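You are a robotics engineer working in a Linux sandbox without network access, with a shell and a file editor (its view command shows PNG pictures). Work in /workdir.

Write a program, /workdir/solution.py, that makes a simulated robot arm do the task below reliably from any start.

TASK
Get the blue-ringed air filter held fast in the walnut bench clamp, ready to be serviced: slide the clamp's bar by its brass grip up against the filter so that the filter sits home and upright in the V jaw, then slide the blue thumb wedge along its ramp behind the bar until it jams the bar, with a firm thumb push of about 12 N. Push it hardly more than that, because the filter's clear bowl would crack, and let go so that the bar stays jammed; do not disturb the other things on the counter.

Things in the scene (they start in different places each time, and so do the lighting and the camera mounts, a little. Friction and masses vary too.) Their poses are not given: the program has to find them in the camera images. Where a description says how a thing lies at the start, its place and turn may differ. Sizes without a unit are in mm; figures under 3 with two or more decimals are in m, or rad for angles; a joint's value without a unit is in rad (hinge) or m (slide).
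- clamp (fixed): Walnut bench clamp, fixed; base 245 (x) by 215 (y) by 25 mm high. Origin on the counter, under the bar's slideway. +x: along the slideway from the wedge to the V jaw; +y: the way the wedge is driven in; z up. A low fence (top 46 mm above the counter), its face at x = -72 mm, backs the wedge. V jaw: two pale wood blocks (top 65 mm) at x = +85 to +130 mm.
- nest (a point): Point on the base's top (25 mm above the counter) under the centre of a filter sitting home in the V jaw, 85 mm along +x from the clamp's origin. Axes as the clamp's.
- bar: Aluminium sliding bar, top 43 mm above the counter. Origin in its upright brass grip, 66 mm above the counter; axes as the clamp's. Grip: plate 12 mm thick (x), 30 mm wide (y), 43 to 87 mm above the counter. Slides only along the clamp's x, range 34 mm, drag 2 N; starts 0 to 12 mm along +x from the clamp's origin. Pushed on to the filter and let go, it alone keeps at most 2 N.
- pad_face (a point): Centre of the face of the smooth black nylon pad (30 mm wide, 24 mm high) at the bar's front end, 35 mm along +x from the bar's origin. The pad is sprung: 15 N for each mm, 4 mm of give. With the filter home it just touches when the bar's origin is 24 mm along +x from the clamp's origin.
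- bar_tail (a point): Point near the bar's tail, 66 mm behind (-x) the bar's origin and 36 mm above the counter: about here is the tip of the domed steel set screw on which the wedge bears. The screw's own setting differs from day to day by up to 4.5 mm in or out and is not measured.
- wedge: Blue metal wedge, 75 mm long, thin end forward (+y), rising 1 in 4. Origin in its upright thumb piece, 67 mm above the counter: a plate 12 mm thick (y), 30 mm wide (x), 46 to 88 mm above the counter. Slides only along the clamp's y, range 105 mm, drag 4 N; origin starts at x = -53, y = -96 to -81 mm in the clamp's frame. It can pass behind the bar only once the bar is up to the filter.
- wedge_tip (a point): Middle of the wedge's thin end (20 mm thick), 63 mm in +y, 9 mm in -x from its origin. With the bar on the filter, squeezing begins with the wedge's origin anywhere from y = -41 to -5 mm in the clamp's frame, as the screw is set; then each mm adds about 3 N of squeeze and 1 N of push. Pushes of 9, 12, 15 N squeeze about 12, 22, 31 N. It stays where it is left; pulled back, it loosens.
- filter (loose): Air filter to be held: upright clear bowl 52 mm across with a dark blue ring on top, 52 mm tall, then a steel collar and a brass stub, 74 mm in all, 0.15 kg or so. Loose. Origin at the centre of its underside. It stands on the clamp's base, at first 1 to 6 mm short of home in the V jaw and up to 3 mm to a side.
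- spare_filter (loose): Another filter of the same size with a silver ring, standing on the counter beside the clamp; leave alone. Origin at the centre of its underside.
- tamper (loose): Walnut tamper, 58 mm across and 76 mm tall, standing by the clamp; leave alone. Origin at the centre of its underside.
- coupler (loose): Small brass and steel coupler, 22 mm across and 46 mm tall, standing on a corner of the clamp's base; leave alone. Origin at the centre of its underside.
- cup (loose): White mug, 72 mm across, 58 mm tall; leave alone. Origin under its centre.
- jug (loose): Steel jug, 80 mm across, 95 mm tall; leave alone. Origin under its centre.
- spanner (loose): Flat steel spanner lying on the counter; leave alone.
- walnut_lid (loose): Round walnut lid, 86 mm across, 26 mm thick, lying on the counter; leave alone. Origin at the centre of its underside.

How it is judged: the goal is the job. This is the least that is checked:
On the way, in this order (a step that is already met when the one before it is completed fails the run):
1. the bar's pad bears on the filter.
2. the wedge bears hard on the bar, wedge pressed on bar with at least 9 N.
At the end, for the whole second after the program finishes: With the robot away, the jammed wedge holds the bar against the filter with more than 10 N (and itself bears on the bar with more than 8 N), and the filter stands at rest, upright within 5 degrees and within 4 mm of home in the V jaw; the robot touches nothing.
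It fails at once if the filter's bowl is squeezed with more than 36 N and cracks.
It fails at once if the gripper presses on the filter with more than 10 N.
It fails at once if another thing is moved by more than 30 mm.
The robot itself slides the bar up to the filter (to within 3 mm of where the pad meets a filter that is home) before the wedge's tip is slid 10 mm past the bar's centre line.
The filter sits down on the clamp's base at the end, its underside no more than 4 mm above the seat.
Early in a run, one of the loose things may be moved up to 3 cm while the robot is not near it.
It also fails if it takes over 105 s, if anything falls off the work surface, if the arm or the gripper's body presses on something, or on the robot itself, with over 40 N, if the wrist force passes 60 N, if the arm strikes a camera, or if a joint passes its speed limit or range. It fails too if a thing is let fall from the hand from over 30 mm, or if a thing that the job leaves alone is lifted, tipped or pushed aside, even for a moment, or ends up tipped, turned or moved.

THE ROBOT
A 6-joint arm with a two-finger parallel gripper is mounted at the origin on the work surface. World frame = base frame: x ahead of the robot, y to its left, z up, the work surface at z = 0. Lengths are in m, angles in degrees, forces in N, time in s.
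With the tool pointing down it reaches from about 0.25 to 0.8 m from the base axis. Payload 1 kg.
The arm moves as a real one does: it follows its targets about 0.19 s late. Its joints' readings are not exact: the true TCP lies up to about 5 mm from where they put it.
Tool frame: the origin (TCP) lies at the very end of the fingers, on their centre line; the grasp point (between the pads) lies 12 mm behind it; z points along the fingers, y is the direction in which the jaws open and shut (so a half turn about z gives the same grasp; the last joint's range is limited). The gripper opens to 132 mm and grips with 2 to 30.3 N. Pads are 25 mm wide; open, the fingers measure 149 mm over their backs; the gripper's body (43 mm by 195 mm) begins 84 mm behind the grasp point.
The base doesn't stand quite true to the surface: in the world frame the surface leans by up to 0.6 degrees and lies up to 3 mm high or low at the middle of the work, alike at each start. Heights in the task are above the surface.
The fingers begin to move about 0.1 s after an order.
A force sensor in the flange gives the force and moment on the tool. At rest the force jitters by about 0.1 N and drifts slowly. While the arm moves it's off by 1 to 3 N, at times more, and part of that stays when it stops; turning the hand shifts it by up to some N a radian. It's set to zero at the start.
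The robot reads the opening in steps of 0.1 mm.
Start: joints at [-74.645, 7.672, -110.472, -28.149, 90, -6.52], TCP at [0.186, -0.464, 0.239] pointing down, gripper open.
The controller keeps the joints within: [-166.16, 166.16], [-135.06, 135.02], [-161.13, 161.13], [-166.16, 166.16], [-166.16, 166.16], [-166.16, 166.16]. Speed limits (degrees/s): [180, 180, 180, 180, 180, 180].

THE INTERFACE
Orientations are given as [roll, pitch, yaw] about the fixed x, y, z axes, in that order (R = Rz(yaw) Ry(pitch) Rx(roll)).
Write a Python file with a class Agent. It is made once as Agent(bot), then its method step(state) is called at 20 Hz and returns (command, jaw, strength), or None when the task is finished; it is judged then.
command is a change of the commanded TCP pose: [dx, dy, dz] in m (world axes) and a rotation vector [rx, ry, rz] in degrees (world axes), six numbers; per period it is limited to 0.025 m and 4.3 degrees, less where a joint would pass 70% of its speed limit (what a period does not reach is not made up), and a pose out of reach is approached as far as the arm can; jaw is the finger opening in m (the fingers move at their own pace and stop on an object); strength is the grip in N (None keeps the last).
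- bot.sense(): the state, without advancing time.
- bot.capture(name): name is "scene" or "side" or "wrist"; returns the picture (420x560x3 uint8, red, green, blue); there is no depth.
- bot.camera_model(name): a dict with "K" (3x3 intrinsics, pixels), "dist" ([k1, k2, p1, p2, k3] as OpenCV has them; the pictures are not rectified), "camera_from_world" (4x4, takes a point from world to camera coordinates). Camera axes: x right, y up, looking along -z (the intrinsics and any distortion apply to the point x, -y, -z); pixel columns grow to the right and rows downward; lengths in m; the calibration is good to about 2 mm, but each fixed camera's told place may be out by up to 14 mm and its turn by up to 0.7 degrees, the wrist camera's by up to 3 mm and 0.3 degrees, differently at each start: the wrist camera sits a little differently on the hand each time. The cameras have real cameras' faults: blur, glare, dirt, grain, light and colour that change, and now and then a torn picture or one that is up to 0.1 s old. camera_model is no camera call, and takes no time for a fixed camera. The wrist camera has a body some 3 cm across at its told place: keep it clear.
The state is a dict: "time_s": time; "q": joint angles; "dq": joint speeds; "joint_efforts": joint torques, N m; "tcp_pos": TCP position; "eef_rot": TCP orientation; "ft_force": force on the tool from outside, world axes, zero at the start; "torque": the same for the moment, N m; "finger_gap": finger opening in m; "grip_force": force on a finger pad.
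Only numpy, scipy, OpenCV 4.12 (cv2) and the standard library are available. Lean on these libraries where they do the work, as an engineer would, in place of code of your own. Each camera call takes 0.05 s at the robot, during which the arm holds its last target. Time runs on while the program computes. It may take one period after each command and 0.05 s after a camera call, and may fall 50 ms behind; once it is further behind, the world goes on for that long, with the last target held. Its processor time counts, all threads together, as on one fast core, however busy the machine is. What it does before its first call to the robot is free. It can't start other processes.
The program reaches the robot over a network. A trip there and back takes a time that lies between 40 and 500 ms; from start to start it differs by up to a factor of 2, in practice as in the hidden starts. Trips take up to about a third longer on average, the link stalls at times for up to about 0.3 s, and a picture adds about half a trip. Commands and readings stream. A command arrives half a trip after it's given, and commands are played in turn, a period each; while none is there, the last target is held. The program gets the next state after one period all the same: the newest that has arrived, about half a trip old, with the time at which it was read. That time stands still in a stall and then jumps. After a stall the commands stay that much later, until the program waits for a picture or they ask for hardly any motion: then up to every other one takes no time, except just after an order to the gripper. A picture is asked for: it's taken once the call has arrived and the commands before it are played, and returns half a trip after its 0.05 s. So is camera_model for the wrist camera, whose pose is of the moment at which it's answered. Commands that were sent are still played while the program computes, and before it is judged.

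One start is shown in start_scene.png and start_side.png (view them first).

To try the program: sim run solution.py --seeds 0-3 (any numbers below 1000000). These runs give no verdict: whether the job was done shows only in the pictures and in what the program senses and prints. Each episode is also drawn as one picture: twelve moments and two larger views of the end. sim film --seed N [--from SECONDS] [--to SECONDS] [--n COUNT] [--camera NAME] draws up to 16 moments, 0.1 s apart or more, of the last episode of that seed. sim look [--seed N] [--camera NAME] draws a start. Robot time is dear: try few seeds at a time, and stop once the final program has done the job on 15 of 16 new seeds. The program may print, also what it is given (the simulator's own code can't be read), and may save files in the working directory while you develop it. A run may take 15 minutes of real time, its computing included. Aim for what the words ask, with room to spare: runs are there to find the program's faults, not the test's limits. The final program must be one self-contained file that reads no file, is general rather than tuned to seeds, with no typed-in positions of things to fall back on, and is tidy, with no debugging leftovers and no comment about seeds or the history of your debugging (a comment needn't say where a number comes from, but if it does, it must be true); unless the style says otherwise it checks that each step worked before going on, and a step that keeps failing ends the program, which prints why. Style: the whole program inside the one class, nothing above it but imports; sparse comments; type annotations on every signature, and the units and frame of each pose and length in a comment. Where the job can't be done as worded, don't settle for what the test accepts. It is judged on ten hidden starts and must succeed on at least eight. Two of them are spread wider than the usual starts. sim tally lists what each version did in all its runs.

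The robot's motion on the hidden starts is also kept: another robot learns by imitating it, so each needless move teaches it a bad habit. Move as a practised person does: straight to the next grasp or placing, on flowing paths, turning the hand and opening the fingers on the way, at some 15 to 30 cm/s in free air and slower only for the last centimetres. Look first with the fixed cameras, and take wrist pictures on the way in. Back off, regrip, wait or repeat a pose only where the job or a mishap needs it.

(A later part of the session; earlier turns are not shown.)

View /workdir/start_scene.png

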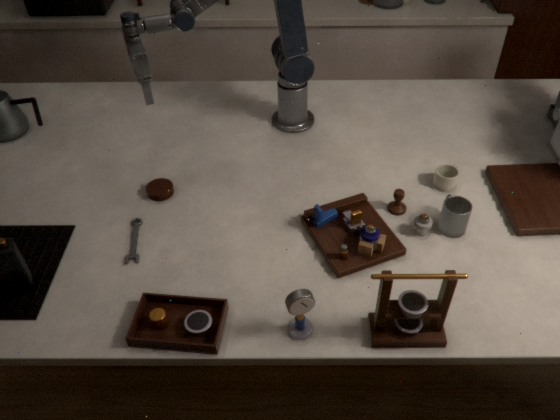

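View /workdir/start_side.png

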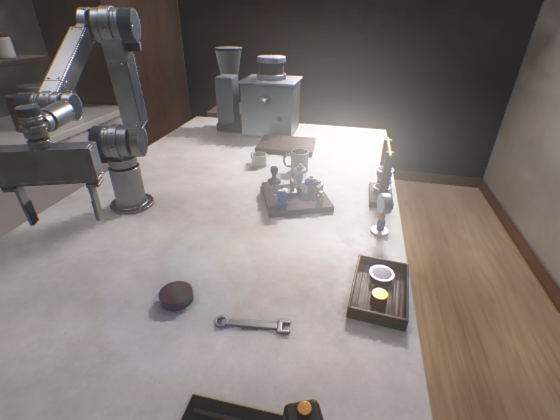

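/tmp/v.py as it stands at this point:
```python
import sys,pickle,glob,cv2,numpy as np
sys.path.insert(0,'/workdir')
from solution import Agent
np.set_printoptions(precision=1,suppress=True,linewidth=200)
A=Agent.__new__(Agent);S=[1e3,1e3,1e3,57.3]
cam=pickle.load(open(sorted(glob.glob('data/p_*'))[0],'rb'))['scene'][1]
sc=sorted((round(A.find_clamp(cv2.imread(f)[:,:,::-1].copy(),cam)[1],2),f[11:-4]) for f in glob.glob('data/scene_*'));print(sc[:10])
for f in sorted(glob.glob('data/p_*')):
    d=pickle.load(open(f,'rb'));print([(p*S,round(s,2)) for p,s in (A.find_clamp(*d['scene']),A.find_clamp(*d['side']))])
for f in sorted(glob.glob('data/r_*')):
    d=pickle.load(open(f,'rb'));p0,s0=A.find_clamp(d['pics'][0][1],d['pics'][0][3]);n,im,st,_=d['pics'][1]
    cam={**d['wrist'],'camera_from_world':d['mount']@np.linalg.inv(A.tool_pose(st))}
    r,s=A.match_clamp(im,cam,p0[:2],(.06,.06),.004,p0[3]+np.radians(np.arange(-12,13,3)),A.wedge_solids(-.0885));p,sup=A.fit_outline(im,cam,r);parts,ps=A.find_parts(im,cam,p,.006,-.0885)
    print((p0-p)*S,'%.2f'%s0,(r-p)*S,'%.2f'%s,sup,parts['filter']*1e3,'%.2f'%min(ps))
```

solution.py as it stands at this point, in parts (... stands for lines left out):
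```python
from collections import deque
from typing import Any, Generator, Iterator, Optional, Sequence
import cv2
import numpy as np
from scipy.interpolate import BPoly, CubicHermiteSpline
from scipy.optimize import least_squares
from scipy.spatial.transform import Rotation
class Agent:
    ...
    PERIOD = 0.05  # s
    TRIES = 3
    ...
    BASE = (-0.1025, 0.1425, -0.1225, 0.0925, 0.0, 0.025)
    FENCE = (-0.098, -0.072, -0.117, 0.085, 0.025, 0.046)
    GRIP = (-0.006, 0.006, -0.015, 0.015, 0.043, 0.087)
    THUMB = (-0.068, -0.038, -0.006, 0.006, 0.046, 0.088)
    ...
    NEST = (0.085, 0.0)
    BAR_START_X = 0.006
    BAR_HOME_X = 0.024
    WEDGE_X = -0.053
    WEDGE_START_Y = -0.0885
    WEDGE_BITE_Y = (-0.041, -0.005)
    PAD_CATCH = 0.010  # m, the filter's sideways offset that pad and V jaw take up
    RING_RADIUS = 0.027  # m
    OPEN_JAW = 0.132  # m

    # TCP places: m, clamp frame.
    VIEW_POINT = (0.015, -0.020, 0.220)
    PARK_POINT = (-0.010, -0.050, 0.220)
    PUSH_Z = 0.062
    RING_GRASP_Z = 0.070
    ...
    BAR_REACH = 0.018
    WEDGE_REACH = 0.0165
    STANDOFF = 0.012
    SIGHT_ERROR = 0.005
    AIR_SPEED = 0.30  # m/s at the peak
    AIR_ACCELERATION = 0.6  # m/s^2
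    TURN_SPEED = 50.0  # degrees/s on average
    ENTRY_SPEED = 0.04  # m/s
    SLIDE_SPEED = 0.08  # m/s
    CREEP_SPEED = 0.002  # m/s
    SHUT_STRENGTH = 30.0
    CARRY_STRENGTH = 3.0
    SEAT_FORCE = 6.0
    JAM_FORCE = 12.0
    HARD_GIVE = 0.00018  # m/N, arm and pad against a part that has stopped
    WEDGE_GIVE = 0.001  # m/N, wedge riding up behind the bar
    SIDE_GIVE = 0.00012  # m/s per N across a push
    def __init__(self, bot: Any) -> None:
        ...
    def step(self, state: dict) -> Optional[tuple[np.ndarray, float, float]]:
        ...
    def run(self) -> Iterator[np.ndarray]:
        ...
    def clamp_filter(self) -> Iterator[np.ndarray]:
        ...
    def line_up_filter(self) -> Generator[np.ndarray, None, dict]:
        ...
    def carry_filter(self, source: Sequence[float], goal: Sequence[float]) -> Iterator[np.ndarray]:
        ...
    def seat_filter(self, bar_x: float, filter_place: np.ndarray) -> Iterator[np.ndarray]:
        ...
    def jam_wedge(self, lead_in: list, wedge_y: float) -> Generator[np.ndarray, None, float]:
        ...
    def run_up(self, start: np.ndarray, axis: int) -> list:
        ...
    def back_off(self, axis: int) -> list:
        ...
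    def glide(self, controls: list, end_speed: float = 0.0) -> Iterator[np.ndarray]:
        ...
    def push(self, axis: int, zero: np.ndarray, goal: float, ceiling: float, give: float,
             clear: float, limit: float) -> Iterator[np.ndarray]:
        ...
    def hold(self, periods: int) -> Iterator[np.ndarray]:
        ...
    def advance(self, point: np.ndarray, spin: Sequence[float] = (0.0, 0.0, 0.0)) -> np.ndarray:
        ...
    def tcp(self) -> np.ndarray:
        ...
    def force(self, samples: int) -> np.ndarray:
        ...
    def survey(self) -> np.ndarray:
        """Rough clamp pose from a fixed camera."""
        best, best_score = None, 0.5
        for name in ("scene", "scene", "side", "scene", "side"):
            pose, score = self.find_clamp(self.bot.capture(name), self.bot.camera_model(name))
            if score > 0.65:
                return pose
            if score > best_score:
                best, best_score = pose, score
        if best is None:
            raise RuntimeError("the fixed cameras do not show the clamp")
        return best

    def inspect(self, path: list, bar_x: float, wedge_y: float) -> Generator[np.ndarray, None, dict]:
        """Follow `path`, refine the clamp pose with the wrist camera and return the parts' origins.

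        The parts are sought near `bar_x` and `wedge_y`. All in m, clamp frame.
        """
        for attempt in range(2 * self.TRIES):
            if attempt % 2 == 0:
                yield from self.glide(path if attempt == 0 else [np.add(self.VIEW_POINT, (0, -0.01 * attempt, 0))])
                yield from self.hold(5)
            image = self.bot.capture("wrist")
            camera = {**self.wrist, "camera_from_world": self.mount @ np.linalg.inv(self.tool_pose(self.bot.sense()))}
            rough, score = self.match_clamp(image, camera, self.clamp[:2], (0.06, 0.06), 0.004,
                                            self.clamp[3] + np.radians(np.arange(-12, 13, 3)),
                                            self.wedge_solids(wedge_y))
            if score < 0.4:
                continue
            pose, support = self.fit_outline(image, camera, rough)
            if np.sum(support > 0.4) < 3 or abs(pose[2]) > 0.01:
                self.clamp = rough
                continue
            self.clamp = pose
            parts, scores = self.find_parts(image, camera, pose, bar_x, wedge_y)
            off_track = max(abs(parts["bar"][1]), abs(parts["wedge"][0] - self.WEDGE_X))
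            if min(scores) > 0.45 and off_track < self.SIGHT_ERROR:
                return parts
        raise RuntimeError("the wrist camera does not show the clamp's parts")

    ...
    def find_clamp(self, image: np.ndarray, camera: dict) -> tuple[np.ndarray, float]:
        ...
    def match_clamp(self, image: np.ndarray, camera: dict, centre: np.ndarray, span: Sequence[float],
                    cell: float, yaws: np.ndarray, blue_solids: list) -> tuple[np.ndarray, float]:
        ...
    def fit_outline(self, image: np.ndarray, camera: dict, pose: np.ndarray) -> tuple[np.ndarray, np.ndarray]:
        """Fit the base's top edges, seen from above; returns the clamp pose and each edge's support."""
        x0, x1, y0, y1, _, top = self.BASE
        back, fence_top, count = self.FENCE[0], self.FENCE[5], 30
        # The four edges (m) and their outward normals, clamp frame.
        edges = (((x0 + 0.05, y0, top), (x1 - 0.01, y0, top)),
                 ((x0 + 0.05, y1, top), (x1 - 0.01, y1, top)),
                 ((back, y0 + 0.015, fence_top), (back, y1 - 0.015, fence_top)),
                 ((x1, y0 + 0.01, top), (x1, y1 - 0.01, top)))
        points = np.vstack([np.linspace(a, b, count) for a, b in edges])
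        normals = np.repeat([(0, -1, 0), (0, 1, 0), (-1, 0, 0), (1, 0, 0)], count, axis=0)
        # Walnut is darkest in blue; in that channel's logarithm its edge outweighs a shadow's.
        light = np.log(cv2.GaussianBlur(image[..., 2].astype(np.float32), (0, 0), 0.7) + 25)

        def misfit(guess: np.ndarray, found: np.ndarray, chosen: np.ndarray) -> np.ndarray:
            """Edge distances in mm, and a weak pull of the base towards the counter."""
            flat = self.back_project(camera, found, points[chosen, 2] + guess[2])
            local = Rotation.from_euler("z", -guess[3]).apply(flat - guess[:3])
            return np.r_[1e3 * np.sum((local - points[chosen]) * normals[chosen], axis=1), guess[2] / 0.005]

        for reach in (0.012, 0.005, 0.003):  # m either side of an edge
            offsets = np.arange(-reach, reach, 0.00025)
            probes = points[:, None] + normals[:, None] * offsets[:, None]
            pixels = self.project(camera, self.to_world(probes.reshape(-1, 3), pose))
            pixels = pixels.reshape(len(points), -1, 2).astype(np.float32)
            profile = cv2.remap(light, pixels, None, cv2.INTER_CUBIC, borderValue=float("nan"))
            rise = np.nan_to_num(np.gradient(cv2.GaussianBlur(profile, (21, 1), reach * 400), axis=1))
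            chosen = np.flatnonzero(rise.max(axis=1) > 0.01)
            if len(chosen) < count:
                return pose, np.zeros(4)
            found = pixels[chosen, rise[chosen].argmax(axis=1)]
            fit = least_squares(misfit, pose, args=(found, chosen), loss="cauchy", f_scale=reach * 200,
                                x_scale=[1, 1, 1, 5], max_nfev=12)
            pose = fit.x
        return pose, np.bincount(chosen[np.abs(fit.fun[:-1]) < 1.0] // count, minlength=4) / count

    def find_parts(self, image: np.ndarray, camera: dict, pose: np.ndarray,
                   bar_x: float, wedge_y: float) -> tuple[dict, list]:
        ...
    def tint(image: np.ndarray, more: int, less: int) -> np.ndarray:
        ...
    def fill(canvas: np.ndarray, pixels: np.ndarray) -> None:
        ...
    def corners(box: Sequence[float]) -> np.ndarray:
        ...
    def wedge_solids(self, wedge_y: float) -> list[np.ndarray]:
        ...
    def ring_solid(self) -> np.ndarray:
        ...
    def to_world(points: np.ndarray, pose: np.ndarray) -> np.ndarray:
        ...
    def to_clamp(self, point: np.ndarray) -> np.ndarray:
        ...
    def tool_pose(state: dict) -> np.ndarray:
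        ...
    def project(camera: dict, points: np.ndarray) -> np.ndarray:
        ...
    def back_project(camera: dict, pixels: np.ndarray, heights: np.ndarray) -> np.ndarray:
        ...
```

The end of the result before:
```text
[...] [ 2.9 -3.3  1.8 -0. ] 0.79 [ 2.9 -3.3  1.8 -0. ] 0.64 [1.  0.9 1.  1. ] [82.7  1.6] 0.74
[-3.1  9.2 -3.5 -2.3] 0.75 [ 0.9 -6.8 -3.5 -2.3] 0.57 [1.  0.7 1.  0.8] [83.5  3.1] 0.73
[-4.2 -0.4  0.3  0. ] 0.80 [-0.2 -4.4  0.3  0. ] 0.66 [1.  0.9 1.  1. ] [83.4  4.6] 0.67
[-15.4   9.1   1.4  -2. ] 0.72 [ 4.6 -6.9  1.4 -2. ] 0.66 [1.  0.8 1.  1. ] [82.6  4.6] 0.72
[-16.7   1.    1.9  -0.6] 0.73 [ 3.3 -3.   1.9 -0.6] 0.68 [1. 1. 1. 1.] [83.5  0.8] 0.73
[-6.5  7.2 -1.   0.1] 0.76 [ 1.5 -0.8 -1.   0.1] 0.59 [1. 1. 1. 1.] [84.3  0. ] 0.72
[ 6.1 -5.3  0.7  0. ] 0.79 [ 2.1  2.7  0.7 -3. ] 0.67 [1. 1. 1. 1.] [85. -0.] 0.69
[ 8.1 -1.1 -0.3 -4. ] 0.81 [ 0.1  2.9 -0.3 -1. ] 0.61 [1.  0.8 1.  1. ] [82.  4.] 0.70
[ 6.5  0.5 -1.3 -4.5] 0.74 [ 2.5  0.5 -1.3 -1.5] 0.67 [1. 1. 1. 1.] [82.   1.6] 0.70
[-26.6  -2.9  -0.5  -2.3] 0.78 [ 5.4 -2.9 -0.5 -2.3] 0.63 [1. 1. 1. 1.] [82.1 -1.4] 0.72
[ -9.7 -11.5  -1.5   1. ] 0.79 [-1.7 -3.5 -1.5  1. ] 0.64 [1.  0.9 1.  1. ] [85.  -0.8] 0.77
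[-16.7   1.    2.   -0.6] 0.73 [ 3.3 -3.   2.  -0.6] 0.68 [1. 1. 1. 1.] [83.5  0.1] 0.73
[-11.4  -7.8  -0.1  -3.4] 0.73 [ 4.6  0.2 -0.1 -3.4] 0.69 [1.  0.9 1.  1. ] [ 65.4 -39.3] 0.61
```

```bash
cd /workdir; sed -i 's/if score > 0.65:/if score > 0.63:/; s/if score < 0.4:/if score < 0.35:/; s/for reach in (0.012, 0.005, 0.003)/for reach in (0.016, 0.009, 0.005, 0.003)/' solution.py; python3 /tmp/v.py | tail -15 | cut -c55-; cat solution.py devtail.py > dev.py; sim run dev.py --seeds 241,339 | grep -v match
python3 - <<'E'
import pickle,glob,os,numpy as np
from scipy.spatial.transform import Rotation as R
np.set_printoptions(precision=1,suppress=True,linewidth=200)
for f in sorted(glob.glob('data/r_*'),key=os.path.getmtime)[-2:]:
    L=pickle.load(open(f,'rb'))['log'];c=L[len(L)//2][2];Ri=R.from_euler('z',-c[3]);F0=None
    print(f,'max grip',max(l[0]['grip_force'] for l in L if l[0]['finger_gap']>.03))
    for l in L[::3]:
        s=l[0]
        if 5.5<s['time_s']<11.5:
            F0=s['ft_force'] if F0 is None else F0
            print('%.2f'%s['time_s'],Ri.apply(s['tcp_pos']-c[:3])*1e3,Ri.apply(s['ft_force']-F0),'%.1f %.1f'%(s['finger_gap']*1e3,s['grip_force']))
E
```

```text
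[1.  1.  0.7 1. ] [82.7  0.1] 0.69
.54 [1.  1.  0.8 0.5] [83.6  1.6] 0.76
[1.  0.9 1.  1. ] [82.7  1.6] 0.74
[1.  0.7 1.  0.8] [83.5  3.1] 0.73
[1.  0.8 1.  1. ] [83.4  4.6] 0.67
.66 [1.  0.8 1.  1. ] [82.6  4.6] 0.72
.68 [1. 1. 1. 1.] [83.5  0.8] 0.73
[1. 1. 1. 1.] [84.3  0. ] 0.72
[1. 1. 1. 1.] [85. -0.] 0.69
[1.  0.8 1.  1. ] [82.  4.] 0.71
[1. 1. 1. 1.] [82.   1.6] 0.70
.63 [1. 1. 1. 1.] [82.1 -1.4] 0.72
.64 [1.  0.9 1.  1. ] [85.  -0.8] 0.77
.68 [1. 1. 1. 1.] [83.5  0.1] 0.73
.69 [1.  0.9 1.  1. ] [ 65.4 -39.3] 0.61
seed 241: ran (26.27 s, 0.24 s of it while the program computed)
  peaks (forces smoothed over 0.04 s; joint_speed as a share of its limit): {'wrist_N': 14.95, 'joint_speed': 0.2}
  printed:
      fit [ 6.056e+02 -1.020e+01  1.000e-01  1.400e+00] [1.  0.9 1.  1. ]
      parts [[4.4, 0.9], [-51.7, -83.9], [65.3, -38.8]] [0.86 0.92 0.67]
      fit [ 6.037e+02 -1.180e+01 -1.000e-01  1.200e+00] [1.   0.83 1.   1.  ]
      parts [[4.3, 0.8], [-52.0, -83.8], [75.1, 1.8]] [0.84 0.92 0.61]
    Bar on the filter at x = 28.3 mm
    Wedge pushed with 11.8 N to y = -29.0 mm
      fit [605.  -10.5   1.    1.4] [1.   0.87 0.77 1.  ]
      parts [[26.3, 1.4], [-52.0, -31.8], [85.7, 0.7]] [0.86 0.88 0.66]
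    Done: wedge at y = -31.8 mm, filter 1.0 mm from home
    /workdir/data/r_214189040.pkl
seed 339: ran (27.45 s, 0.24 s of it while the program computed)
  peaks (forces smoothed over 0.04 s; joint_speed as a share of its limit): {'wrist_N': 16.35, 'joint_speed': 0.24}
  printed:
      fit [548.1 168.    2.3   7.9] [1.   0.93 1.   0.  ]
      parts [[9.9, 1.3], [-53.2, -93.9], [59.8, 40.1]] [0.88 0.94 0.72]
      fit [545.9 166.6   1.4   7.8] [1.   0.97 1.   1.  ]
      parts [[11.0, 1.5], [-53.0, -94.1], [79.7, 0.9]] [0.81 0.95 0.73]
    Bar on the filter at x = 26.3 mm
    Wedge pushed with 11.8 N to y = -2.8 mm
      fit [546.9 166.1   2.1   7.8] [1.   0.93 0.73 1.  ]
      parts [[26.3, 2.2], [-52.0, -4.7], [86.4, 0.7]] [0.86 0.92 0.68]
    Done: wedge at y = -4.7 mm, filter 1.6 mm from home
    /workdir/data/r_214189033.pkl
seed 241 drawn, picture: /workdir/pics/film_34_241.png
seed 339 drawn, picture: /workdir/pics/film_34_339.png
2 run
data/r_214189033.pkl max grip 3.0013012513518333
5.61 [ -1.7  -8.6 201.5] [0. 0. 0.] 76.3 0.0
5.77 [ 13.1   3.  184.8] [ 0.2  0.6 -0.5] 76.0 0.0
5.92 [ 29.5  15.6 165.7] [ 0.1  0.1 -0.2] 76.0 0.0
6.06 [ 44.5  27.4 145.5] [-0.1  0.4 -0.6] 76.0 0.0
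6.22 [ 56.   36.5 121.9] [0.2 0.4 0.1] 76.0 0.0
6.36 [ 60.3  40.1 100.4] [-0.3  0.3 -0.6] 76.0 0.0
6.50 [62.6 41.1 84.5] [-0.1  0.3 -0.4] 76.0 0.0
6.65 [63.8 41.2 76.2] [ 0.5 -0.4 -0.5] 76.0 0.0
6.80 [63.1 41.1 73.3] [ 0.1  0.1 -0.4] 76.0 0.0
6.93 [62.8 41.1 72.6] [ 0.1  0.4 -0.5] 74.5 0.0
7.11 [62.5 41.  71.9] [ 0.4  0.1 -0.4] 68.4 0.0
7.24 [62.3 41.  71.7] [ 0.7  0.2 -0.2] 63.6 0.0
7.42 [62.2 41.  71.5] [ 0.1  0.2 -0.1] 57.5 0.0
7.54 [62.2 41.  71.5] [ 0.6  0.3 -0. ] 52.9 0.0
7.71 [62.2 41.  71.5] [ 0.4  0.3 -0.2] 51.9 3.0
7.85 [62.2 41.  71.5] [ 0.8  0.3 -0.2] 51.9 3.0
7.98 [62.2 41.  71.5] [0.4 0.5 0.1] 51.9 3.0
8.17 [62.2 41.  71.5] [ 0.4  0.2 -0.2] 51.9 3.0
8.31 [62.2 41.  71.5] [ 0.1  0.1 -0.5] 51.9 3.0
8.46 [61.9 40.9 71.4] [1.5 0.4 0.8] 51.9 3.0
8.62 [59.  40.6 78.9] [ 0.1  0.  -2.6] 51.9 3.0
8.74 [59.9 40.7 95.7] [ 0.3  0.4 -2.4] 51.9 3.0
8.90 [ 63.6  38.7 119.1] [-0.   0.8 -1.7] 51.9 3.0
9.07 [ 74.4  18.2 129. ] [ 0.7 -0.5 -1.2] 51.9 3.0
9.22 [ 79.8   4.5 114.8] [ 0.1 -0.5 -1.4] 51.9 3.0
9.37 [81.4  1.8 94.4] [ 0.6 -0.5 -1.6] 51.9 3.0
9.51 [80.2  1.5 79.7] [ 0.9  1.  -2. ] 51.9 3.0
9.66 [80.4  1.3 74.2] [ 0.3  0.4 -1.8] 51.9 3.0
9.82 [80.7  1.1 73.5] [ 0.2  0.2 -1.6] 51.9 3.0
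9.96 [80.6  1.  73. ] [-0.1  0.3 -1.1] 51.9 3.0
10.11 [80.7  0.9 73.1] [ 0.2  0.4 -0.2] 74.1 0.0
10.26 [80.7  1.  73.1] [ 0.1  0.1 -0.1] 109.9 0.0
10.41 [78.9  0.8 73. ] [ 0.1  0.3 -0.9] 130.6 0.0
10.55 [77.3  0.7 84.6] [ 0.5  0.2 -2. ] 131.7 0.0
10.72 [ 79.    0.8 111.1] [ 0.6 -0.5 -0.6] 131.8 0.0
10.86 [ 77.4   0.3 135.5] [ 0.5 -0.8 -1.4] 131.8 0.0
11.01 [ 72.5  -1.9 164.5] [ 0.3  0.7 -0.9] 131.8 0.0
11.16 [ 59.3  -6.4 188.8] [-0.2  0.6 -0.6] 131.8 0.0
11.32 [ 41.4 -12.1 206. ] [ 0.3  0.5 -1. ] 131.8 0.0
11.45 [ 29.4 -15.9 216.2] [-0.5 -0.3 -0.7] 131.8 0.0
data/r_214189040.pkl max grip 3.0015788599848747
5.55 [ 62.4 -36.6 120.2] [0. 0. 0.] 76.0 0.0
5.70 [ 66.2 -37.3  96.8] [ 0.1 -0.5 -0.6] 76.0 0.0
5.85 [ 68.8 -37.7  82. ] [-0.2 -0.7 -0.2] 76.0 0.0
6.00 [ 68.4 -37.6  74.2] [-0.3 -0.3  0.2] 76.0 0.0
6.14 [ 68.1 -37.5  72.3] [-0.2 -0.9  0.3] 76.0 0.0
6.28 [ 67.9 -37.5  71.6] [-0.2 -0.2  0.5] 73.5 0.0
6.45 [ 67.6 -37.4  71. ] [-0.1 -0.8  0.2] 67.5 0.0
6.60 [ 67.5 -37.4  70.8] [-0.4 -0.3  0.4] 62.2 0.0
6.75 [ 67.5 -37.4  70.7] [ 0.1 -0.6  0.4] 56.8 0.0
6.89 [ 67.4 -37.4  70.7] [ 0.  -0.6  0.7] 52.0 0.8
7.05 [ 67.4 -37.4  70.7] [-0.  -0.4  0.8] 51.9 3.0
7.17 [ 67.4 -37.4  70.7] [-0.  -0.3  0.8] 51.9 3.0
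7.34 [ 67.4 -37.4  70.7] [-0.  -0.4  0.7] 51.9 3.0
7.50 [ 67.4 -37.4  70.7] [-0.  -0.4  0.6] 51.9 3.0
7.64 [ 67.4 -37.4  70.7] [ 0.3 -0.2  0.7] 51.9 3.0
7.80 [ 66.6 -37.2  70.7] [ 0.8 -0.1 -1. ] 51.9 3.0
7.95 [ 64.1 -36.8  80.1] [-0.4 -1.  -2.6] 51.9 3.0
8.09 [ 65.9 -36.6 101.7] [-0.2 -0.7 -0.9] 51.9 3.0
8.21 [ 68.8 -31.1 119.1] [-0.8 -1.5 -1.3] 51.9 3.0
8.21 [ 68.8 -31.1 119.1] [-0.8 -1.5 -1.3] 51.9 3.0
8.55 [ 77.6   0.3 109.4] [-0.1 -0.1 -1.6] 51.9 3.0
8.70 [ 78.4   0.7 102.4] [-0.4 -0.6 -0.9] 51.9 3.0
8.84 [78.1  0.8 90.1] [-0.2 -0.2 -1.1] 51.9 3.0
9.00 [76.8  1.1 75.9] [-0.4 -0.1 -1.6] 51.9 3.0
9.15 [77.2  1.5 72.6] [-0.5 -0.3 -1.4] 51.9 3.0
9.30 [77.8  1.5 72.8] [-0.1 -1.   0.1] 61.6 0.0
9.43 [77.8  1.5 72.8] [-0.2 -0.7  0.2] 91.8 0.0
9.60 [77.6  1.5 72.7] [-0.5 -0.5  0.6] 127.7 0.0
9.74 [75.   1.8 76.5] [ 0.1 -0.8 -0.3] 131.6 0.0
9.90 [75.1  1.8 96.8] [-1.  -0.8 -1.1] 131.8 0.0
10.05 [ 75.7   1.7 122.6] [-0.3 -0.4 -0.4] 131.8 0.0
10.20 [ 72.2   2.1 149.4] [ 0.6 -0.5 -0.3] 131.8 0.0
10.35 [ 64.6   0.3 178.2] [ 0.7 -0.1 -0.2] 131.8 0.0
10.50 [ 49.   -4.8 197.1] [ 0.1 -0.7 -0.6] 131.8 0.0
10.65 [ 34.2  -9.9 210.8] [-0.1 -0.3 -0.2] 131.8 0.0
11.27 [ 17.3 -18.5 220.4] [ 0.3 -0.5  0.1] 131.8 0.0
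11.42 [ 17.2 -18.6 220.5] [-0.2 -0.4 -0.3] 131.8 0.0
```

```bash
cd /workdir; sed -i 's/RING_RADIUS = 0.027/RING_RADIUS = 0.026/' solution.py; awk 'length>120{print FILENAME": "FNR}' solution.py; sed -n 1,185p solution.py; sim run solution.py --seeds 7000-7007 | grep -v drawn
```

```text
from collections import deque
from typing import Any, Generator, Iterator, Optional, Sequence

import cv2
import numpy as np
from scipy.interpolate import BPoly, CubicHermiteSpline
from scipy.optimize import least_squares
from scipy.spatial.transform import Rotation


class Agent:
    """Clamps the filter with two pushes of the shut fingers: the bar, then the wedge.

    Lengths are in m, angles in rad and forces in N unless a comment says otherwise.
    A clamp pose is [x, y, z, yaw] of the clamp frame in the world frame. The hand keeps one
    attitude for both pushes, since turning it shifts the force sensor's zero.
    """

    PERIOD = 0.05  # s
    TRIES = 3

    # Boxes as (x0, x1, y0, y1, z0, z1): m, clamp frame, each slide at 0 along its travel.
    BASE = (-0.1025, 0.1425, -0.1225, 0.0925, 0.0, 0.025)
    FENCE = (-0.098, -0.072, -0.117, 0.085, 0.025, 0.046)
    GRIP = (-0.006, 0.006, -0.015, 0.015, 0.043, 0.087)
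    THUMB = (-0.068, -0.038, -0.006, 0.006, 0.046, 0.088)
    # Places of the parts' origins: m, clamp frame.
    NEST = (0.085, 0.0)
    BAR_START_X = 0.006
    BAR_HOME_X = 0.024
    WEDGE_X = -0.053
    WEDGE_START_Y = -0.0885
    WEDGE_BITE_Y = (-0.041, -0.005)
    PAD_CATCH = 0.010  # m, the filter's sideways offset that pad and V jaw take up
    RING_RADIUS = 0.026  # m
    OPEN_JAW = 0.132  # m

    # TCP places: m, clamp frame.
    VIEW_POINT = (0.015, -0.020, 0.220)
    PARK_POINT = (-0.010, -0.050, 0.220)
    PUSH_Z = 0.062
    RING_GRASP_Z = 0.070
    # Lengths along a push, m: from the TCP to the origin of the part it touches, and margins.
    BAR_REACH = 0.018
    WEDGE_REACH = 0.0165
    STANDOFF = 0.012
    SIGHT_ERROR = 0.005

    AIR_SPEED = 0.30  # m/s at the peak
    AIR_ACCELERATION = 0.6  # m/s^2
    TURN_SPEED = 50.0  # degrees/s on average
    ENTRY_SPEED = 0.04  # m/s
    SLIDE_SPEED = 0.08  # m/s
    CREEP_SPEED = 0.002  # m/s

    SHUT_STRENGTH = 30.0
    CARRY_STRENGTH = 3.0
    SEAT_FORCE = 6.0
    JAM_FORCE = 12.0
    HARD_GIVE = 0.00018  # m/N, arm and pad against a part that has stopped
    WEDGE_GIVE = 0.001  # m/N, wedge riding up behind the bar
    SIDE_GIVE = 0.00012  # m/s per N across a push

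    def __init__(self, bot: Any) -> None:
        cv2.setNumThreads(1)
        self.bot = bot
        self.history = deque([bot.sense()], maxlen=10)
        start = self.history[-1]
        self.target = np.array(start["tcp_pos"])  # commanded TCP: m, world frame
        self.attitude = Rotation.from_euler("xyz", start["eef_rot"], degrees=True)
        self.jaw, self.strength = self.OPEN_JAW, self.CARRY_STRENGTH
        self.wrist = bot.camera_model("wrist")
        self.mount = self.wrist["camera_from_world"] @ self.tool_pose(bot.sense())  # camera from tool frame, m
        self.clamp = np.zeros(4)  # clamp pose
        self.job = self.run()

    def step(self, state: dict) -> Optional[tuple[np.ndarray, float, float]]:
        if state["time_s"] > self.history[-1]["time_s"]:
            self.history.append(state)
        command = next(self.job, None)
        return None if command is None else (command, self.jaw, self.strength)

    # ---- The job ----

    def run(self) -> Iterator[np.ndarray]:
        try:
            yield from self.clamp_filter()
        except RuntimeError as error:
            print(f"Stopped: {error}")
            x, y, z = self.to_clamp(self.target)  # m, clamp frame
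            if z < self.THUMB[5]:
                yield from self.glide([(x - 0.01, y - 0.01, z), (x - 0.01, y - 0.01, self.PARK_POINT[2])])

    def clamp_filter(self) -> Iterator[np.ndarray]:
        self.clamp = self.survey()
        parts = yield from self.line_up_filter()
        self.jaw, self.strength = 0.0, self.SHUT_STRENGTH
        yield from self.seat_filter(parts["bar"][0], parts["filter"])
        lead_in = self.back_off(0)
        for _ in range(self.TRIES):
            wedge_y = yield from self.jam_wedge(lead_in, parts["wedge"][1])
            parts = yield from self.inspect(self.back_off(1) + [self.PARK_POINT], self.BAR_HOME_X, wedge_y)
            miss = np.linalg.norm(parts["filter"] - self.NEST)
            if miss > self.SIGHT_ERROR:
                raise RuntimeError(f"the filter is {miss * 1e3:.1f} mm from home")
            if parts["wedge"][1] > wedge_y - 1.5 * self.SIGHT_ERROR:
                print(f"Done: wedge at y = {parts['wedge'][1] * 1e3:.1f} mm, filter {miss * 1e3:.1f} mm from home")
                return
            lead_in = []
        raise RuntimeError("the wedge does not stay where it is pushed")

    def line_up_filter(self) -> Generator[np.ndarray, None, dict]:
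        """Look at the parts; a filter that the pad would miss is first stood in front of it."""
        path = []
        for attempt in range(self.TRIES + 1):
            parts = yield from self.inspect(path + [self.VIEW_POINT], self.BAR_START_X, self.WEDGE_START_Y)
            if abs(parts["filter"][1]) < self.PAD_CATCH:
                return parts
            if attempt < self.TRIES:
                touching = self.NEST[0] - (self.BAR_HOME_X - parts["bar"][0])  # filter x: m, clamp frame
                yield from self.carry_filter(parts["filter"], ((touching + self.NEST[0]) / 2, 0.0))
                path = [self.to_clamp(self.target) + (0.0, 0.0, 0.1)] * 2
        raise RuntimeError("the filter cannot be stood in front of the bar")

    def carry_filter(self, source: Sequence[float], goal: Sequence[float]) -> Iterator[np.ndarray]:
        """Lift the filter lightly by its ring from `source` to `goal` (x, y in m, clamp frame)."""
        pick, place = np.r_[source, self.RING_GRASP_Z], np.r_[goal, self.RING_GRASP_Z + 0.001]  # m, clamp frame
        above = np.array([0.0, 0.0, 0.06])  # m, clears the V jaw
        width = 2 * self.RING_RADIUS
        self.jaw, self.strength = width + 0.022, self.CARRY_STRENGTH
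        yield from self.glide([pick + above, pick + above, pick])
        yield from self.hold(4)
        for gap in np.linspace(self.jaw, width - 0.012, 20):
            self.jaw = gap
            yield from self.hold(1)
        yield from self.hold(10)
        if abs(self.history[-1]["finger_gap"] - width) < 0.006:
            yield from self.glide([pick + above] * 3 + [place + above] * 3 + [place])
            yield from self.hold(8)
        else:
            print("The fingers missed the filter's ring")
        self.jaw = self.OPEN_JAW
        yield from self.hold(5)

    def seat_filter(self, bar_x: float, filter_place: np.ndarray) -> Iterator[np.ndarray]:
        """Slide the bar from `bar_x` until the filter at `filter_place` is home (m, clamp frame)."""
        start = np.array([bar_x - self.BAR_REACH - self.STANDOFF, 0.0, self.PUSH_Z])  # m, clamp frame
        yield from self.glide(self.run_up(start, 0), self.ENTRY_SPEED)
        zero = self.force(10)
        home = self.BAR_HOME_X - self.BAR_REACH  # TCP x: m, clamp frame
        clear = home - max(self.SIGHT_ERROR, np.linalg.norm(filter_place - self.NEST))
        for attempt in range(self.TRIES):
            goal = self.SEAT_FORCE + 3 * attempt
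            yield from self.push(0, zero, goal, goal + 8.0, self.HARD_GIVE, clear, home + 0.012)
            short = home - self.tcp()[0]
            if short < self.SIGHT_ERROR:
                print(f"Bar on the filter at x = {(self.BAR_HOME_X - short) * 1e3:.1f} mm")
                return
            clear = -np.inf
        raise RuntimeError(f"the bar stops {short * 1e3:.1f} mm short of home")

    def jam_wedge(self, lead_in: list, wedge_y: float) -> Generator[np.ndarray, None, float]:
        """Push the wedge from `wedge_y` until it jams; returns its new y (m, clamp frame)."""
        start = np.array([self.WEDGE_X, wedge_y - self.WEDGE_REACH - self.STANDOFF, self.PUSH_Z])  # m, clamp frame
        yield from self.glide(lead_in + self.run_up(start, 1), self.ENTRY_SPEED)
        zero = self.force(10)
        first, last = np.subtract(self.WEDGE_BITE_Y, self.WEDGE_REACH)  # TCP y: m, clamp frame
        # A wedge that may already bite meets the finger like a wall.
        give = self.WEDGE_GIVE if wedge_y < self.WEDGE_BITE_Y[0] - 0.015 else self.HARD_GIVE
        yield from self.push(1, zero, self.JAM_FORCE - 0.5, self.JAM_FORCE + 1.0, give, first, last + 0.022)
        yield from self.hold(5)
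        wedge_y, load = self.tcp()[1] + self.WEDGE_REACH, (zero - self.force(3))[1]
        if wedge_y < self.WEDGE_BITE_Y[0] - self.SIGHT_ERROR:
            raise RuntimeError("the wedge is blocked before it is behind the bar")
        print(f"Wedge pushed with {load:.1f} N to y = {wedge_y * 1e3:.1f} mm")
        return wedge_y

    # ---- Motion ----

    def run_up(self, start: np.ndarray, axis: int) -> list:
        """Control points that swoop down to `start`, heading along a clamp axis (m, clamp frame)."""
        back, up = -np.eye(3)[axis], np.eye(3)[2]
        swoop = ((0.0, 0.09), (0.015, 0.06), (0.018, 0.0), (0.01, 0.0), (0.0, 0.0))
        return [start + behind * back + above * up for behind, above in swoop]

seed 7000: ran (17.88 s, 0.17 s of it while the program computed)
  peaks (forces smoothed over 0.04 s; joint_speed as a share of its limit): {'wrist_N': 14.12, 'joint_speed': 0.25}
  printed:
    Bar on the filter at x = 25.3 mm
    Wedge pushed with 12.1 N to y = -4.1 mm
    Done: wedge at y = -7.8 mm, filter 1.6 mm from home
seed 7001: ran (18.32 s, 0.18 s of it while the program computed)
  peaks (forces smoothed over 0.04 s; joint_speed as a share of its limit): {'wrist_N': 14.23, 'joint_speed': 0.22}
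  printed:
    Bar on the filter at x = 24.2 mm
    Wedge pushed with 11.4 N to y = -8.4 mm
    Done: wedge at y = -10.3 mm, filter 1.6 mm from home
seed 7002: ran (28.29 s, 0.23 s of it while the program computed)
  peaks (forces smoothed over 0.04 s; joint_speed as a share of its limit): {'wrist_N': 17.06, 'joint_speed': 0.21}
  printed:
    Bar on the filter at x = 26.3 mm
    Wedge pushed with 12.0 N to y = -14.7 mm
    Done: wedge at y = -16.5 mm, filter 1.6 mm from home
seed 7003: ran (17.49 s, 0.17 s of it while the program computed)
  peaks (forces smoothed over 0.04 s; joint_speed as a share of its limit): {'wrist_N': 14.25, 'joint_speed': 0.19}
  printed:
    Bar on the filter at x = 22.2 mm
    Wedge pushed with 11.9 N to y = -3.6 mm
    Done: wedge at y = -3.6 mm, filter 1.6 mm from home
seed 7004: ran (16.91 s, 0.12 s of it while the program computed)
  peaks (forces smoothed over 0.04 s; joint_speed as a share of its limit): {'wrist_N': 14.63, 'joint_speed': 0.2}
  printed:
    Bar on the filter at x = 26.0 mm
    Wedge pushed with 11.6 N to y = -29.2 mm
    Done: wedge at y = -31.1 mm, filter 1.0 mm from home
seed 7005: ran (19.22 s, 0.17 s of it while the program computed)
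  peaks (forces smoothed over 0.04 s; joint_speed as a share of its limit): {'wrist_N': 15.32, 'joint_speed': 0.21}
  printed:
    Bar on the filter at x = 24.6 mm
    Wedge pushed with 11.8 N to y = -9.2 mm
    Done: wedge at y = -11.1 mm, filter 2.0 mm from home
seed 7006: ran (17.91 s, 0.12 s of it while the program computed)
  peaks (forces smoothed over 0.04 s; joint_speed as a share of its limit): {'wrist_N': 13.62, 'joint_speed': 0.2}
  printed:
    Bar on the filter at x = 23.3 mm
    Wedge pushed with 12.0 N to y = -23.0 mm
    Done: wedge at y = -24.8 mm, filter 2.6 mm from home
seed 7007: ran (19.73 s, 0.16 s of it while the program computed)
  peaks (forces smoothed over 0.04 s; joint_speed as a share of its limit): {'wrist_N': 13.79, 'joint_speed': 0.24}
  printed:
    Bar on the filter at x = 26.6 mm
    Wedge pushed with 11.9 N to y = -11.2 mm
    Done: wedge at y = -14.0 mm, filter 2.6 mm from home
8 run
```

```bash
cd /workdir; cp $(ls -t pics/film_*_7002.png | head -1) /tmp/z.png; sim run solution.py --seeds 7008-7015 | grep -v drawn; sim tally solution.py | tail -20
```

View /tmp/z.png

```text
seed 7008: ran (19.17 s, 0.17 s of it while the program computed)
  peaks (forces smoothed over 0.04 s; joint_speed as a share of its limit): {'wrist_N': 13.89, 'joint_speed': 0.21}
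  printed:
    Bar on the filter at x = 24.8 mm
    Wedge pushed with 11.7 N to y = -8.1 mm
    Done: wedge at y = -10.9 mm, filter 1.6 mm from home
seed 7009: ran (19.07 s, 0.11 s of it while the program computed)
  peaks (forces smoothed over 0.04 s; joint_speed as a share of its limit): {'wrist_N': 12.37, 'joint_speed': 0.21}
  printed:
    Bar on the filter at x = 26.0 mm
    Wedge pushed with 11.7 N to y = 0.4 mm
    Stopped: the filter is 84.4 mm from home
seed 7010: ran (19.09 s, 0.17 s of it while the program computed)
  peaks (forces smoothed over 0.04 s; joint_speed as a share of its limit): {'wrist_N': 14.25, 'joint_speed': 0.21}
  printed:
    Bar on the filter at x = 24.1 mm
    Wedge pushed with 12.0 N to y = -3.5 mm
    Done: wedge at y = -3.6 mm, filter 2.0 mm from home
seed 7011: ran (16.28 s, 0.17 s of it while the program computed)
  peaks (forces smoothed over 0.04 s; joint_speed as a share of its limit): {'wrist_N': 13.06, 'joint_speed': 0.2}
  printed:
    Bar on the filter at x = 22.7 mm
    Wedge pushed with 12.2 N to y = -19.2 mm
    Done: wedge at y = -20.1 mm, filter 2.0 mm from home
seed 7012: ran (18.13 s, 0.17 s of it while the program computed)
  peaks (forces smoothed over 0.04 s; joint_speed as a share of its limit): {'wrist_N': 13.84, 'joint_speed': 0.24}
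  printed:
    Bar on the filter at x = 22.6 mm
    Wedge pushed with 12.7 N to y = -3.1 mm
    Done: wedge at y = -3.1 mm, filter 1.6 mm from home
seed 7013: ran (17.5 s, 0.18 s of it while the program computed)
  peaks (forces smoothed over 0.04 s; joint_speed as a share of its limit): {'wrist_N': 15.71, 'joint_speed': 0.23}
  printed:
    Bar on the filter at x = 22.1 mm
    Wedge pushed with 12.0 N to y = -26.7 mm
    Done: wedge at y = -30.4 mm, filter 1.6 mm from home
seed 7014: ran (18.13 s, 0.17 s of it while the program computed)
  peaks (forces smoothed over 0.04 s; joint_speed as a share of its limit): {'wrist_N': 14.03, 'joint_speed': 0.24}
  printed:
    Bar on the filter at x = 25.4 mm
    Wedge pushed with 11.7 N to y = -21.2 mm
    Done: wedge at y = -24.9 mm, filter 2.0 mm from home
seed 7015: ran (17.71 s, 0.17 s of it while the program computed)
  peaks (forces smoothed over 0.04 s; joint_speed as a share of its limit): {'wrist_N': 14.44, 'joint_speed': 0.24}
  printed:
    Bar on the filter at x = 24.8 mm
    Wedge pushed with 12.0 N to y = -23.1 mm
    Done: wedge at y = -22.2 mm, filter 1.6 mm from home
8 run
version 1, probe.py: 6 runs, on seeds 0-5; peak wrist force 0 N, highest fall 0 mm, largest shift of a thing to be left alone 0 mm
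version 2, probe2.py: 3 runs, on seeds 0-2; peak wrist force 1 N, highest fall 0 mm, largest shift of a thing to be left alone 0 mm
version 3, dev.py: 2 runs, on seeds 0-1; peak wrist force 16 N, highest fall 0 mm, largest shift of a thing to be left alone 0 mm
version 4, dev.py: 4 runs, on seeds 21-24; peak wrist force 21 N, highest fall 0 mm, largest shift of a thing to be left alone 0 mm
version 5, dev.py: 6 runs, on seeds 100-105; peak wrist force 17 N, highest fall 0 mm, largest shift of a thing to be left alone 0 mm
version 6, dev.py: 1 runs, on seeds 106; peak wrist force 14 N, highest fall 0 mm, largest shift of a thing to be left alone 0 mm
version 7, dev.py: 1 runs, on seeds 102; peak wrist force 15 N, highest fall 0 mm, largest shift of a thing to be left alone 0 mm
version 8, solution.py: 8 runs, on seeds 219,228,241,245,5000-5003; peak wrist force 17 N, highest fall 0 mm, largest shift of a thing to be left alone 0 mm
version 9, dev.py: 1 runs, on seeds 241; peak wrist force 0 N, highest fall 0 mm, largest shift of a thing to be left alone 0 mm
version 10, dev.py: 2 runs, on seeds 241,339; peak wrist force 16 N, highest fall 0 mm, largest shift of a thing to be left alone 0 mm
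version 11, solution.py as it stands: 16 runs, on seeds 7000-7015; peak wrist force 17 N, highest fall 0 mm, largest shift of a thing to be left alone 0 mm
```

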